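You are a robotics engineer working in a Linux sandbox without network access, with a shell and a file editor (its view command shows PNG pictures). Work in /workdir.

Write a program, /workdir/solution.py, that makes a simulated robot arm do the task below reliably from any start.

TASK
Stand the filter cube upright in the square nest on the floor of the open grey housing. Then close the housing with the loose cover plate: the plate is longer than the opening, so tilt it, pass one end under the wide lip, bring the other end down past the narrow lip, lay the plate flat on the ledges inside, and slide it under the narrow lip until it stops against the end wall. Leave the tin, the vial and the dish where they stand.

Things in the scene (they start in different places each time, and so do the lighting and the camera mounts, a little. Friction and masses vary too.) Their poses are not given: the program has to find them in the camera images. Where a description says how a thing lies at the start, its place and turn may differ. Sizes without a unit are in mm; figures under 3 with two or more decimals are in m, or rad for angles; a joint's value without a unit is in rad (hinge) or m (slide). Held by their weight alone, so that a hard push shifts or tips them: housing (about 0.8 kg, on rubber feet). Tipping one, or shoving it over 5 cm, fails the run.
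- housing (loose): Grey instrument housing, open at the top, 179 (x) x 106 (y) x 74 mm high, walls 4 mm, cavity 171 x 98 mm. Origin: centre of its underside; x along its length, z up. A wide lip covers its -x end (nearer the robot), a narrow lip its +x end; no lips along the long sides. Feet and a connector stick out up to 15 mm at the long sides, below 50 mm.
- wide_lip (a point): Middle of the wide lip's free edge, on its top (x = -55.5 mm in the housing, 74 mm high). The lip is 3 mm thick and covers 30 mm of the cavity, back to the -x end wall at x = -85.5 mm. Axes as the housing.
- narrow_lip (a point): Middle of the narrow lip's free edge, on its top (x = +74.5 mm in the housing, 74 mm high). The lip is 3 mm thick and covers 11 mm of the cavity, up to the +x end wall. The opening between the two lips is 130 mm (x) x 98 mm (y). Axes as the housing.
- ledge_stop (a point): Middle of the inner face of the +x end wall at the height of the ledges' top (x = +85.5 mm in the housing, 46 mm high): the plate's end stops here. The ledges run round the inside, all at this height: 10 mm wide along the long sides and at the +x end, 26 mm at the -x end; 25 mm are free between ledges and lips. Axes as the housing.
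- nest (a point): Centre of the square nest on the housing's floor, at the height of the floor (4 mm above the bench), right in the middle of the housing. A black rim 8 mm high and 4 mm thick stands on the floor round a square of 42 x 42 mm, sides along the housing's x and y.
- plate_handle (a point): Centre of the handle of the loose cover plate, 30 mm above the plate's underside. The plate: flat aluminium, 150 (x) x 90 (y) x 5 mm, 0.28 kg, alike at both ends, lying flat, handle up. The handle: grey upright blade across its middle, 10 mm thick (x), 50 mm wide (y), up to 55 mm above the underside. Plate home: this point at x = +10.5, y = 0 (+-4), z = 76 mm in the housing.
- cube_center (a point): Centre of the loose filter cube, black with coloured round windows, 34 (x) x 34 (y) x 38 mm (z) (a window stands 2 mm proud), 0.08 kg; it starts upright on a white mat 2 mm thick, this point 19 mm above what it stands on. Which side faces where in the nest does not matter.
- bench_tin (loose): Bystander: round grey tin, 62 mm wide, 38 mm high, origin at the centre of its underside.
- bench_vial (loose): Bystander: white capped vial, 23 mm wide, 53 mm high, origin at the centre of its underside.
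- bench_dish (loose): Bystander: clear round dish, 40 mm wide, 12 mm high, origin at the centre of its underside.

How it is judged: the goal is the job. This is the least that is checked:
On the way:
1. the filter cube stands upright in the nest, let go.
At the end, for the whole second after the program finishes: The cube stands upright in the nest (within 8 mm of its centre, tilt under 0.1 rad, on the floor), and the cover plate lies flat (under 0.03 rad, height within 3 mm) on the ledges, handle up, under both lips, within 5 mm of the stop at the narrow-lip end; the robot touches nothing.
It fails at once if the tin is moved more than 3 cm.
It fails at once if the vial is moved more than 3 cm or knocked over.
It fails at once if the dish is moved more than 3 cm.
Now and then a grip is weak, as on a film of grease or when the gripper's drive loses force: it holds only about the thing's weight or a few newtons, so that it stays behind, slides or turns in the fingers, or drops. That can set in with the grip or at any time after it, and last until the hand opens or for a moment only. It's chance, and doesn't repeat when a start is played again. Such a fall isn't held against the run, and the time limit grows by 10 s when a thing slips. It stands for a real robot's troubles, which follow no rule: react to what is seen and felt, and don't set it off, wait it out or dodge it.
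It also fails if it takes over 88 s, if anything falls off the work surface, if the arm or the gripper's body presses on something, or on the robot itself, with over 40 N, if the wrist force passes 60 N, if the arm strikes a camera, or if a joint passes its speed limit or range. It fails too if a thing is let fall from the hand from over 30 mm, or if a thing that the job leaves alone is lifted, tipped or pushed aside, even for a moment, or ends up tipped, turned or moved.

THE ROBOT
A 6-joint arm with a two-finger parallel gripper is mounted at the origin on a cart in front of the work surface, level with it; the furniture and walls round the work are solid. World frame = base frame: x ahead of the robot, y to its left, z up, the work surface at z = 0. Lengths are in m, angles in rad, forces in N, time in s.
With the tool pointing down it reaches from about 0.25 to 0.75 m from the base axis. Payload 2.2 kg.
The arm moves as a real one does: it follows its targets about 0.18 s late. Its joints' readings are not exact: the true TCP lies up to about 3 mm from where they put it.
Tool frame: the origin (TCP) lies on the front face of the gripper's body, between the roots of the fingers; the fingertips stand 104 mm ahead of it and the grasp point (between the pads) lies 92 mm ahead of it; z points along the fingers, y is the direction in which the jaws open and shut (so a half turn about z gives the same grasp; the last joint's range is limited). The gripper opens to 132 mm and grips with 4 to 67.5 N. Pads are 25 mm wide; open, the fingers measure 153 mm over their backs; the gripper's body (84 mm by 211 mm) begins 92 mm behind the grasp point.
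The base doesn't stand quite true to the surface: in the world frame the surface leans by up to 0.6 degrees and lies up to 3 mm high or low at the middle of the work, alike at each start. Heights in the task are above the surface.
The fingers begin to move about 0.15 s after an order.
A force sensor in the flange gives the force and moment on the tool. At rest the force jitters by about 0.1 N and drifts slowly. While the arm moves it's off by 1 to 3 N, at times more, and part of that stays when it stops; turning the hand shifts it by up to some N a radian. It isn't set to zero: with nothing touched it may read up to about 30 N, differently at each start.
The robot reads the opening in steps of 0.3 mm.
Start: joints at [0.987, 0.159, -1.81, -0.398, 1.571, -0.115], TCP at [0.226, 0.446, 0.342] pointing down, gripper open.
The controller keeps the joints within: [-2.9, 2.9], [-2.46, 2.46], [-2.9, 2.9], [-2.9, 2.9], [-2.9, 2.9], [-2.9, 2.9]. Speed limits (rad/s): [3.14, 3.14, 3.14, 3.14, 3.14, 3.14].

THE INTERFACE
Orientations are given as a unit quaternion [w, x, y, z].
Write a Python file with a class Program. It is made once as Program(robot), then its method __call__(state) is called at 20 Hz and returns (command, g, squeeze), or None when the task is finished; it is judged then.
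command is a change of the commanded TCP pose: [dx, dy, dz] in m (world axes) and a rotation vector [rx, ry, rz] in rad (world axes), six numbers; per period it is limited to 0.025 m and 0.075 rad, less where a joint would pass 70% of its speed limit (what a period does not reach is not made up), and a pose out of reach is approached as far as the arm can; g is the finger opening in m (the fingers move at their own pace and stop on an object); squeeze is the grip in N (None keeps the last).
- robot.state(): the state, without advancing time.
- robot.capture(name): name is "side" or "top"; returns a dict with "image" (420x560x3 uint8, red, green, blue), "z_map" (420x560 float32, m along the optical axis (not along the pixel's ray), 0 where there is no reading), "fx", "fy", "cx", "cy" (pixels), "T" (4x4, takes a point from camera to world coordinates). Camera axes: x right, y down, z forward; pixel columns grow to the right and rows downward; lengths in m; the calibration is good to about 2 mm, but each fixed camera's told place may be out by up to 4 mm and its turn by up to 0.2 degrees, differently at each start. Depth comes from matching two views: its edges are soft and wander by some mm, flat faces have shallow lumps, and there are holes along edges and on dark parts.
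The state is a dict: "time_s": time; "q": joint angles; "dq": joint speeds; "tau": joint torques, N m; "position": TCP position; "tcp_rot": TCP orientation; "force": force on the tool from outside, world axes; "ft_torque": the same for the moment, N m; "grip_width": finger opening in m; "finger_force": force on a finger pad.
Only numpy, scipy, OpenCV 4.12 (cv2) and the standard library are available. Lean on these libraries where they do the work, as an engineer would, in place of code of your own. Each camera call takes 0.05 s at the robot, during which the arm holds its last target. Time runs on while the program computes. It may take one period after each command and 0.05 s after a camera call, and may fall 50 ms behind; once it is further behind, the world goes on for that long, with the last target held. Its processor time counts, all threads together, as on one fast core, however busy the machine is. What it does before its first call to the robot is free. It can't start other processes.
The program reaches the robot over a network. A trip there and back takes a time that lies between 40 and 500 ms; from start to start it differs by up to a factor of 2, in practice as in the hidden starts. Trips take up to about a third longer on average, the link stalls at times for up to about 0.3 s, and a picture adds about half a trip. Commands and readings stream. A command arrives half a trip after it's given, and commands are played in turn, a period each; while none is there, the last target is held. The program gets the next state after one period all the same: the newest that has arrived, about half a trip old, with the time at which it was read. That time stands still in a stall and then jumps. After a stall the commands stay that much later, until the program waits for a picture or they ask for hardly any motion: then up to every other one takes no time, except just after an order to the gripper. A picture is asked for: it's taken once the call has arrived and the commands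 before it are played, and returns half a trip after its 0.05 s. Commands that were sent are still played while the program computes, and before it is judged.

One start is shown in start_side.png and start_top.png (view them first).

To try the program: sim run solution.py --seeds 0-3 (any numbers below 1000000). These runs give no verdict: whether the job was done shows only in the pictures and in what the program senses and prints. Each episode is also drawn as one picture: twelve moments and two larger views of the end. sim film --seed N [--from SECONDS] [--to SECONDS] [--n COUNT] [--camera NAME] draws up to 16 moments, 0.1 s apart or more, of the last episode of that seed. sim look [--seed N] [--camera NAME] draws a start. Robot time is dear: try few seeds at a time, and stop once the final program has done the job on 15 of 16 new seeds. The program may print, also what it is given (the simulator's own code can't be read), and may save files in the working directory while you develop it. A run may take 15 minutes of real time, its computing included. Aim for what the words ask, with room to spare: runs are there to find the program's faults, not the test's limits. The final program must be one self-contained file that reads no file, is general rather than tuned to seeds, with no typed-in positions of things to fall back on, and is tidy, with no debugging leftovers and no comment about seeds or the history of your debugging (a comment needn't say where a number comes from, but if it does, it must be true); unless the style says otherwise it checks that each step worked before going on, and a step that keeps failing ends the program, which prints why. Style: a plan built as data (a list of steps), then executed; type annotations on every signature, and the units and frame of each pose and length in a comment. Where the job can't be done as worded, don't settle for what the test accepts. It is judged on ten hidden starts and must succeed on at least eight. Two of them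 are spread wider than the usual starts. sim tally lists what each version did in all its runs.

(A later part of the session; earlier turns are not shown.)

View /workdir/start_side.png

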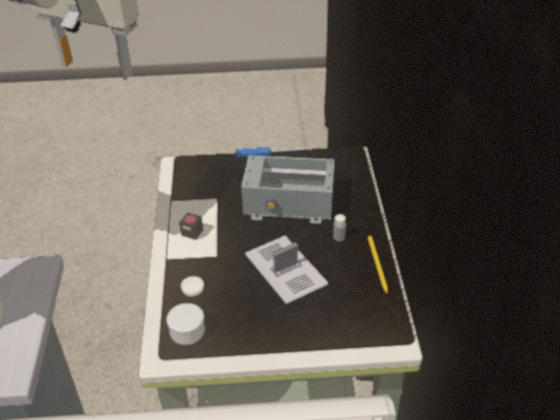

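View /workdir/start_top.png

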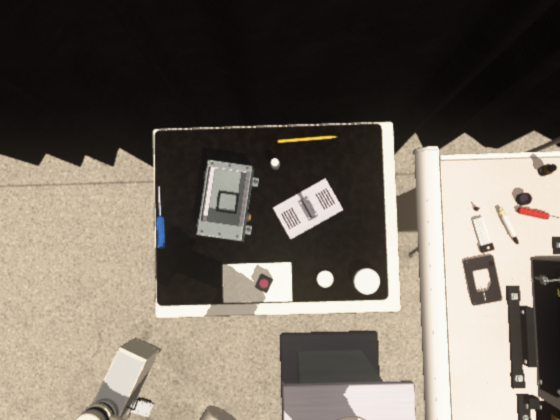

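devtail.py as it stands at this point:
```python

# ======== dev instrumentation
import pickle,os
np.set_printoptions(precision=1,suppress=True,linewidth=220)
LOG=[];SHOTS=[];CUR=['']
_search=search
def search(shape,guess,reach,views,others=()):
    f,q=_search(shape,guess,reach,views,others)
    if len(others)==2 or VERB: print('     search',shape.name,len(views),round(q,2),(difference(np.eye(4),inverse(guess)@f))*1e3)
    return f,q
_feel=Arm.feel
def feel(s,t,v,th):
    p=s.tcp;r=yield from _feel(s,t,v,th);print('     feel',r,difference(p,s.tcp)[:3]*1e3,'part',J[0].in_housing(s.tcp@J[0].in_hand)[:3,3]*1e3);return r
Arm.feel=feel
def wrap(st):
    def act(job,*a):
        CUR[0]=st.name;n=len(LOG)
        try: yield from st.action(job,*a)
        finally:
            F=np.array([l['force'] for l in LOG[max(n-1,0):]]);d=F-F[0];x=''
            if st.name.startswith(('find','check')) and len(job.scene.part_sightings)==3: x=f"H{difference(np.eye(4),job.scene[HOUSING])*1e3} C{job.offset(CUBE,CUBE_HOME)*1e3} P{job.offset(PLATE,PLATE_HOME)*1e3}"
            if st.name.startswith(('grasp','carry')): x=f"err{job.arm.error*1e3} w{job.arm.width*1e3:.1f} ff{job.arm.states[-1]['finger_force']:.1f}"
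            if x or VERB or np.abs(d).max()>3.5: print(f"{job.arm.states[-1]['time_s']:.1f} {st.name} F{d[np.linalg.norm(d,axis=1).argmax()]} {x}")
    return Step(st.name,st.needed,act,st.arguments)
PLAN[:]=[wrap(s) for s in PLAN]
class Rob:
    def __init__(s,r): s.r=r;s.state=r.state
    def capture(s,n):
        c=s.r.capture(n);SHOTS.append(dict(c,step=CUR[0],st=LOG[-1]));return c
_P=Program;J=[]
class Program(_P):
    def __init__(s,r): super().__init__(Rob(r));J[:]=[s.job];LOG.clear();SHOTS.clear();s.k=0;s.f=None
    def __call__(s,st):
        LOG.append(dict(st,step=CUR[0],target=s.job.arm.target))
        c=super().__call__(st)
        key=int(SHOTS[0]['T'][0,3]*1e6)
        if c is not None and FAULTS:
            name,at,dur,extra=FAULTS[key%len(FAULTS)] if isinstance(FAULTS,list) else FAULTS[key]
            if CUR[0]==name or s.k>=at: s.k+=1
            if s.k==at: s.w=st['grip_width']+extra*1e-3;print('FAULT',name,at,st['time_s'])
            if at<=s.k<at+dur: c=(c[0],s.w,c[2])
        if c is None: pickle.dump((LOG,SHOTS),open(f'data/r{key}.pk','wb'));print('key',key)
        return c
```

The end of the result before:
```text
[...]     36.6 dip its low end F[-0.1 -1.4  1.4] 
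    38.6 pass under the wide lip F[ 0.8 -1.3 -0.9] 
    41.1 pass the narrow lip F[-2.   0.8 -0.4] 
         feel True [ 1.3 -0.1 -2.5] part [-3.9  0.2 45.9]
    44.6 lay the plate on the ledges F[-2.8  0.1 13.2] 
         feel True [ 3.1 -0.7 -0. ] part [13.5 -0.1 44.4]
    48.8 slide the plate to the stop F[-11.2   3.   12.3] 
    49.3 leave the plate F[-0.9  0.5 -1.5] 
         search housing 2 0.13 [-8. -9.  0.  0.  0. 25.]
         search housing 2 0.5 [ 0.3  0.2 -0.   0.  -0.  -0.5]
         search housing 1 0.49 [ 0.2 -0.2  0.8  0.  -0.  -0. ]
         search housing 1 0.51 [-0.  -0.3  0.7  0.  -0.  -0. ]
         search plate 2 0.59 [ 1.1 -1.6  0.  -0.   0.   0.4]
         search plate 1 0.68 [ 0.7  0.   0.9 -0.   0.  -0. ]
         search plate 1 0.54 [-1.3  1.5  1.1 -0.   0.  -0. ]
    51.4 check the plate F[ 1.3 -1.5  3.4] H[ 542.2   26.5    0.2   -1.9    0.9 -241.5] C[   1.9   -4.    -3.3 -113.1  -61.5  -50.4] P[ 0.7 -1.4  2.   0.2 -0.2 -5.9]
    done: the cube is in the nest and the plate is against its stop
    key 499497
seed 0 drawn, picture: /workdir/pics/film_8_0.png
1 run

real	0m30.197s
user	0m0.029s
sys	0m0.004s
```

View /workdir/pics/film_8_0.png

```bash
cd /workdir; cat > lg.py <<'E'
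import pickle,sys,numpy as np
np.set_printoptions(precision=1,suppress=True,linewidth=220)
L,S=pickle.load(open(f'data/r{sys.argv[1]}.pk','rb'))
a,b,k=map(float,sys.argv[2:5]);L=[l for l in L if a<=l['time_s']<=b]
for l in L[::int(k)]: print(f"{l['time_s']:.2f}",l['step'][:10],l['position']*1e3,(l['target'][:3,3]-l['position'])*1e3,l['force']-L[0]['force'],round(l['grip_width']*1e3,1),round(l['finger_force'],1))
E
cat > sh.py <<'E'
import pickle,sys,numpy as np,cv2
rows=[]
for key in sys.argv[1:]:
  L,S=pickle.load(open(f'data/r{key}.pk','rb'))
  c=[l for l in L if l['step'].startswith('carry the')][-1]['position'].copy();c[2]=.06
  T=[]
  for s in S[2:]:
    if s['step'].startswith('grasp'): continue
    p=np.linalg.inv(s['T'])@np.r_[c,1];u=p[0]/p[2]*s['fx']+s['cx'];v=p[1]/p[2]*s['fy']+s['cy']
    im=cv2.resize(cv2.getRectSubPix(s['image'],(128,128),(round(u)+.5,round(v)+.5))[...,::-1],(384,384),interpolation=cv2.INTER_CUBIC)
    cv2.putText(im,f"{key} {s['st']['time_s']:.0f} {s['step']}",(2,14),0,.5,(0,255,255));T.append(im)
  T+=[T[0]*0]*12;rows+=[np.hstack(T[0:10:2]),np.hstack(T[1:10:2])]
cv2.imwrite('v.png',np.vstack(rows))
E
python3 lg.py 499497 42 49.5 2; python3 lg.py 499497 25.5 31.4 3; python3 sh.py 499497
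```

View /workdir/v.png

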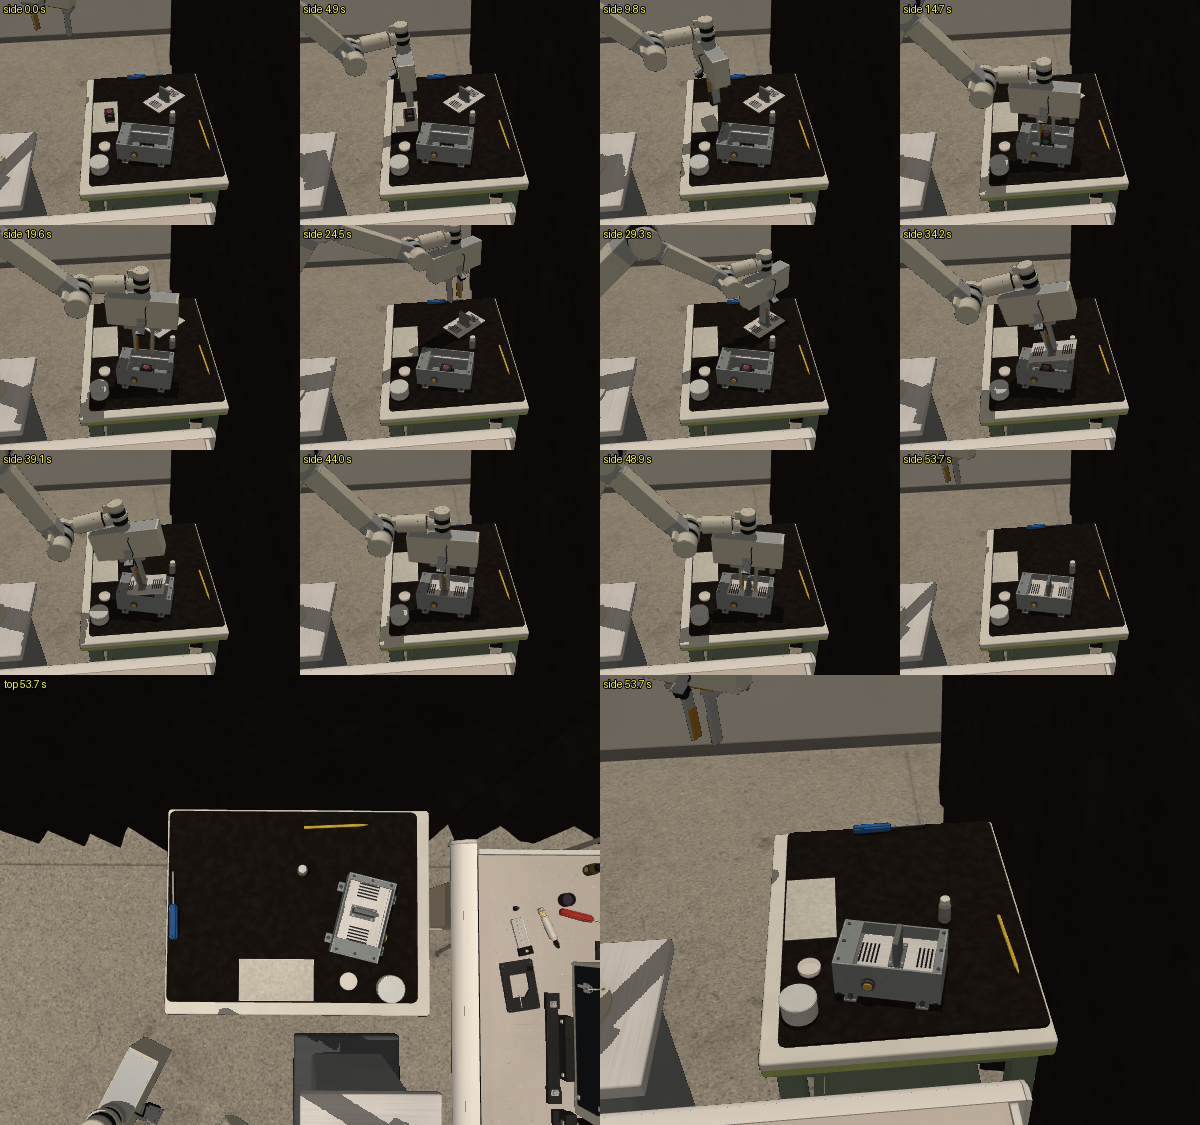

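```text
42.03 lay the pl [531.   29.6 172.8] [ 6.  -1.4 -2.8] [0. 0. 0.] 9.9 22.0
42.12 lay the pl [532.7  29.1 171.5] [ 4.6 -1.  -1.8] [ 0.2 -0.   0.4] 9.9 22.0
42.24 lay the pl [534.7  28.7 170.1] [ 2.6 -0.6 -0.4] [0.8 0.4 0.5] 9.9 22.0
42.33 lay the pl [535.9  28.4 169.3] [ 1.5 -0.3  0.4] [ 0.4 -0.2  0.6] 9.9 22.0
42.44 lay the pl [536.9  28.1 168.6] [ 0.5 -0.1  1.2] [-0.1  0.1  0.8] 9.9 22.0
42.54 lay the pl [537.2  28.1 168.3] [0.2 0.  1.4] [-0.1  0.3  0.6] 9.9 22.0
42.62 lay the pl [537.1  28.1 168.2] [0.2 0.  1.6] [-0.1  0.   0.6] 9.9 22.0
42.73 lay the pl [537.2  28.1 168.2] [0.2 0.  1.5] [-0.   0.3  0.4] 9.9 22.0
42.84 lay the pl [537.2  28.1 168.2] [0.1 0.  1.2] [0.1 0.4 0.7] 9.9 22.0
42.92 lay the pl [537.2  28.1 168.2] [0.1 0.  0.6] [0.  0.1 0.6] 9.9 22.0
43.04 lay the pl [537.2  28.1 168.2] [0.1 0.  0. ] [-0.1  0.4  0.5] 9.9 6.0
43.13 lay the pl [537.2  28.1 168.2] [ 0.1 -0.  -0.5] [0.1 0.3 0.8] 9.9 6.0
43.24 lay the pl [537.1  28.1 167.7] [ 0.2 -0.  -0.6] [-0.1  0.4  0.6] 9.9 6.0
43.34 lay the pl [537.   28.1 166.9] [ 0.3 -0.  -0.5] [-0.1  0.4  0.4] 9.9 6.0
43.42 lay the pl [536.9  28.1 166.3] [ 0.4  0.  -0.5] [0.1 0.4 0.3] 9.9 6.0
43.52 lay the pl [537.3  28.1 166.1] [ 0.1  0.  -0.8] [-0.   0.5  0.4] 9.9 6.0
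43.63 lay the pl [537.8  28.1 165.9] [-0.4  0.  -1.2] [-0.2  0.2  1. ] 9.9 6.0
43.73 lay the pl [538.1  28.  165.7] [-0.8  0.1 -1.7] [-0.8  0.9  2.6] 9.9 6.0
43.81 lay the pl [538.4  28.  165.7] [-0.1  0.  -0. ] [-1.3  0.2  5.4] 9.9 6.0
43.88 lay the pl [538.7  28.  165.7] [-0.3  0.   0. ] [-1.4  0.2  7.4] 9.9 6.0
44.03 lay the pl [539.3  28.  165.6] [-1.  0.  0.] [-2.8 -0.  12.4] 9.9 6.0
44.12 lay the pl [539.5  28.  165.6] [-1.1  0.1  0. ] [-2.9  0.2 13.6] 10.1 6.0
44.24 lay the pl [539.5  28.  165.6] [-1.1  0.1  0.1] [-3.   0.2 13.8] 10.1 6.0
44.33 lay the pl [539.2  28.  165.1] [-0.8  0.1  0.6] [-0.8  0.   2. ] 16.6 0.0
44.42 lay the pl [538.7  28.  164.6] [-0.4  0.   1. ] [-0.4  0.8  2.9] 17.6 0.0
44.53 lay the pl [538.4  28.  164.4] [-0.1  0.   1.3] [0.3 0.6 2.9] 17.9 0.0
44.62 lay the pl [538.3  28.  164.2] [0.  0.  1.5] [-0.1 -0.1  3.1] 17.9 0.0
44.73 slide the  [538.2  28.  164.1] [ 1.  -0.2  1.6] [0.1 0.1 2.7] 17.9 0.0
44.83 slide the  [538.1  28.  164. ] [ 3.3 -0.8  1.7] [0.  0.1 2.9] 17.9 0.0
44.93 slide the  [538.1  28.1 164. ] [ 6.4 -1.5  1.7] [0.2 0.6 2.7] 17.9 0.0
45.04 slide the  [538.   28.  163.8] [ 9.8 -2.3  1.8] [0.4 0.2 2.9] 17.9 0.0
45.14 slide the  [538.7  27.9 163.4] [12.1 -3.   2.3] [-0.8 -0.   2.9] 17.9 0.0
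45.23 slide the  [541.   27.2 163.7] [12.1 -2.8  2. ] [-0.2 -0.3  3. ] 17.9 0.0
45.33 slide the  [544.5  26.3 163.9] [ 9.4 -2.1  1.7] [-1.1  0.7  2.7] 17.9 0.6
45.43 slide the  [547.6  25.5 163.9] [ 6.2 -1.3  1.8] [-1.2 -0.1  2.3] 17.9 0.3
45.53 slide the  [550.5  24.9 163.9] [ 3.3 -0.7  1.8] [-0.9  0.2  2.3] 17.9 0.2
45.56 slide the  [551.1  24.7 163.9] [ 2.7 -0.5  1.7] [-1.  -0.2  2.3] 17.9 0.2
45.74 slide the  [553.4  24.2 163.9] [ 0.5 -0.   1.7] [-0.9  0.5  2.2] 17.9 0.2
45.82 slide the  [553.6  24.2 164. ] [0.3 0.  1.7] [-1.   0.6  2.3] 17.9 0.2
45.93 slide the  [553.7  24.2 164.1] [0.2 0.  1.6] [-1.   1.   2.5] 17.9 0.2
46.03 slide the  [553.7  24.1 164.1] [0.3 0.  1.5] [-1.   0.4  2.1] 17.9 0.2
46.14 slide the  [553.7  24.2 164.1] [ 0.5 -0.1  1.5] [-1.   0.8  2.3] 17.9 0.2
46.24 slide the  [553.7  24.2 164.1] [ 0.8 -0.1  1.5] [-0.8  0.4  2.3] 17.9 0.2
46.30 slide the  [553.7  24.1 164.1] [ 1.  -0.2  1.5] [-0.8  0.6  2. ] 17.9 0.2
46.44 slide the  [554.1  24.1 164.5] [ 0.9 -0.2  1.2] [-0.8  0.8  2. ] 17.9 0.2
46.52 slide the  [554.3  24.1 164.5] [ 0.9 -0.3  1.1] [-1.1  0.7  3.1] 17.9 0.4
46.62 slide the  [554.5  24.1 164.3] [ 0.9 -0.3  1.4] [-1.1  0.3  3.3] 17.9 0.4
46.73 slide the  [554.7  24.1 164.1] [ 1.  -0.4  1.5] [-1.   0.3  3.5] 17.9 0.4
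46.83 slide the  [554.9  24.1 164.1] [ 1.  -0.4  1.5] [-0.8  0.2  3.4] 17.9 0.4
46.94 slide the  [555.2  24.1 164.2] [ 1.  -0.5  1.5] [-1.   0.6  3.3] 17.9 0.4
47.02 slide the  [555.4  24.  164.2] [ 1.  -0.5  1.5] [-0.9  0.4  3.3] 17.9 0.4
47.12 slide the  [555.6  23.7 164.1] [ 1.1 -0.2  1.6] [-1.1  1.2  3.1] 17.9 0.3
47.20 slide the  [555.8  23.5 164.1] [ 1.1 -0.1  1.6] [-0.8  1.   3.1] 17.9 0.3
47.33 slide the  [556.1  23.4 164.1] [ 1.1 -0.   1.5] [-1.   1.1  3.2] 17.9 0.3
47.43 slide the  [556.3  23.3 164.1] [ 1.1 -0.   1.6] [-0.8  0.6  3.2] 17.9 0.3
47.52 slide the  [556.5  23.4 164.1] [ 1.2 -0.1  1.6] [-2.2  1.2  4.3] 17.9 1.1
47.62 slide the  [556.6  23.4 164.1] [ 1.3 -0.2  1.6] [-3.7  1.4  5.8] 17.9 1.8
47.73 slide the  [556.7  23.4 164.1] [-0. -0.  0.] [-5.9  2.1  7.7] 17.9 2.8
47.83 slide the  [556.9  23.5 164.1] [-1.5  0.2  0. ] [-7.9  2.6  9.6] 17.9 3.9
47.94 slide the  [557.   23.5 164. ] [-3.7  0.8  0.1] [-9.6  3.  11.8] 17.9 4.8
48.04 slide the  [557.   23.5 164. ] [-4.2  0.9  0.1] [-11.3   2.8  15.4] 17.9 5.6
48.12 slide the  [557.   23.5 164. ] [-4.2  0.9  0.1] [-11.1   2.9  15.3] 17.9 5.6
48.24 slide the  [556.9  23.4 163.7] [-4.   0.9  0.4] [0.  1.  3.2] 17.9 0.2
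48.34 slide the  [555.4  23.5 162.5] [-2.6  0.8  1.6] [0.7 0.8 2.8] 17.9 0.0
48.44 slide the  [553.9  23.6 161.2] [-1.   0.8  2.9] [0.5 0.4 2.7] 31.0 0.0
48.54 slide the  [553.2  23.6 160.7] [-0.3  0.7  3.4] [0.1 0.3 3.1] 35.2 0.0
48.63 slide the  [552.9  23.7 160.5] [-0.   0.7  3.6] [ 0.5 -0.1  2.9] 35.8 0.0
48.70 slide the  [552.7  23.6 160.5] [0.1 0.7 3.6] [0.5 0.4 2.9] 36.0 0.0
48.84 leave the  [552.8  23.7 161.7] [0.1 0.7 4.4] [0.3 0.5 3.2] 36.0 0.0
48.93 leave the  [552.8  23.6 162.2] [ 0.1  0.7 17.5] [0.6 0.4 2.9] 36.0 0.0
49.04 leave the  [552.8  23.6 162.4] [ 0.2  0.7 38.5] [0.5 0.4 3. ] 36.0 0.0
49.13 leave the  [552.8  23.6 162.9] [ 0.3  0.7 60.6] [-0.   0.6  2.5] 36.0 0.0
49.24 leave the  [551.4  23.7 167.4] [ 1.7  0.6 74.3] [-0.1  1.   1.3] 36.0 0.0
49.33 leave the  [549.9  23.8 178.2] [ 3.4  0.5 70.9] [0.3 2.1 2.3] 36.0 0.0
49.44 check the  [550.8  23.8 200.1] [ 0.1  3.5 49.6] [ 0.7 -0.6  3.3] 36.0 0.0
26.23 grasp the  [637.4 294.1 203.2] [-0.1 -0.2 -1.2] [0. 0. 0.] 36.0 0.0
26.38 grasp the  [637.4 294.1 203.2] [-0.2 -0.1 -6.3] [-0.4  0.1 -0.2] 36.0 0.0
26.51 grasp the  [637.4 294.1 203.2] [ -0.4   0.  -16.1] [0.  0.2 0.1] 36.0 0.0
26.68 grasp the  [637.4 294.1 201. ] [ -0.7   0.2 -26.9] [-0.6  0.4 -0.1] 36.0 0.0
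26.82 grasp the  [638.9 294.6 196.5] [ -2.5  -0.1 -36.9] [-0.8 -0.5  0.8] 36.0 0.0
26.92 grasp the  [638.2 294.4 189.1] [ -2.1   0.4 -44. ] [0.2 0.6 0. ] 36.0 0.0
27.12 grasp the  [637.2 294.1 169.5] [ -1.4   0.9 -37.3] [ 0.5  0.1 -0. ] 36.0 0.0
27.27 grasp the  [636.6 293.8 157.6] [ -1.    1.3 -35.2] [ 0.6 -0.1 -0.7] 36.0 0.0
27.42 grasp the  [637.3 294.1 152.3] [ -1.7   1.1 -35. ] [-0.   0.   1.4] 36.0 0.0
27.57 grasp the  [636.7 293.9 138.9] [ -1.2   1.3 -21.9] [-0.1  0.7  0.5] 36.0 0.0
27.72 grasp the  [636.4 293.7 127.8] [ -0.9   1.5 -10.8] [ 0.1  0.4 -0.3] 36.0 0.0
27.88 grasp the  [636.4 293.6 120.1] [-0.8  1.6 -3.2] [-0.1 -0.4  0.2] 36.0 0.0
28.02 grasp the  [636.1 294.3 118. ] [-0.6  0.8 -1.1] [0.3 0.  0.3] 36.0 0.0
28.17 grasp the  [635.9 295.2 118.1] [-0.3 -0.  -1.2] [0.4 0.2 0.4] 36.0 0.0
28.32 grasp the  [635.8 295.4 118.1] [-0.2 -0.3 -1.2] [-0.1  0.1  0. ] 36.0 0.0
28.42 grasp the  [635.7 295.5 118.1] [-0.2 -0.3 -1.2] [-0.1  0.1  0.5] 36.0 0.0
28.42 grasp the  [635.7 295.5 118.1] [-0.2 -0.3 -1.2] [-0.1  0.1  0.5] 36.0 0.0
28.76 grasp the  [635.7 295.5 118.1] [-0.2 -0.3 -1.2] [ 0.3 -0.1  0.3] 36.0 0.0
28.93 grasp the  [635.8 295.4 118.1] [-0.3 -0.2 -1.2] [ 0.2 -0.3  0.3] 35.5 0.0
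29.08 grasp the  [635.8 295.4 118. ] [-0.3 -0.2 -1.1] [-1.8 -0.8  5.2] 9.9 22.0
29.21 grasp the  [635.8 295.4 118. ] [-0.3 -0.3 -1.1] [-0.8 -0.4  4.4] 9.9 22.0
29.37 lift the p [635.8 295.5 118. ] [-0.2 -0.3  4.7] [-0.9 -0.5  4.6] 9.9 22.0
29.52 lift the p [635.8 295.4 118. ] [-0.3 -0.2 29.5] [-0.8 -0.4  4.3] 9.9 22.0
29.68 lift the p [635.8 295.4 118. ] [-0.3 -0.2 63.8] [-1.  -0.5  4.5] 9.9 22.0
29.82 lift the p [633.3 294.4 121.3] [ 2.3  0.7 92.9] [ 0.5  1.2 -4.8] 9.9 22.0
29.96 lift the p [631.9 294.  142.7] [ 3.6  1.2 90.6] [ 0.6  1.1 -4.5] 9.9 22.0
30.13 lift the p [633.2 294.5 182.5] [ 2.3  0.7 52.3] [-1.  -0.1 -1.6] 9.9 22.0
30.15 lift the p [633.3 294.5 186.3] [ 2.2  0.7 48.6] [-1.2 -0.4 -2. ] 9.9 22.0
30.43 lift the p [634.3 294.9 226.9] [1.2 0.3 8. ] [ 0.5 -0.3 -2.7] 9.9 22.0
30.57 lift the p [634.8 295.  231.8] [0.7 0.1 3.1] [ 0.2 -0.8 -3. ] 9.9 22.0
30.73 lift the p [635.2 295.2 233.7] [ 0.4 -0.   1.1] [-0.2  0.1 -2.7] 9.9 22.0
30.86 lift the p [635.4 295.3 234.7] [ 0.1 -0.1  0.1] [-0.   0.1 -2.6] 9.9 22.0
31.02 lift the p [635.5 295.3 235.3] [-0.  -0.1 -0.4] [ 0.1 -0.1 -2.8] 9.9 22.0
31.18 lift the p [635.6 295.3 235.5] [-0.1 -0.2 -0.7] [ 0.1  0.1 -2.8] 9.9 22.0
31.32 carry and  [635.6 295.4 235.6] [-0.7 -1.7 -0.8] [ 0.1 -0.1 -2.9] 9.9 22.0
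```

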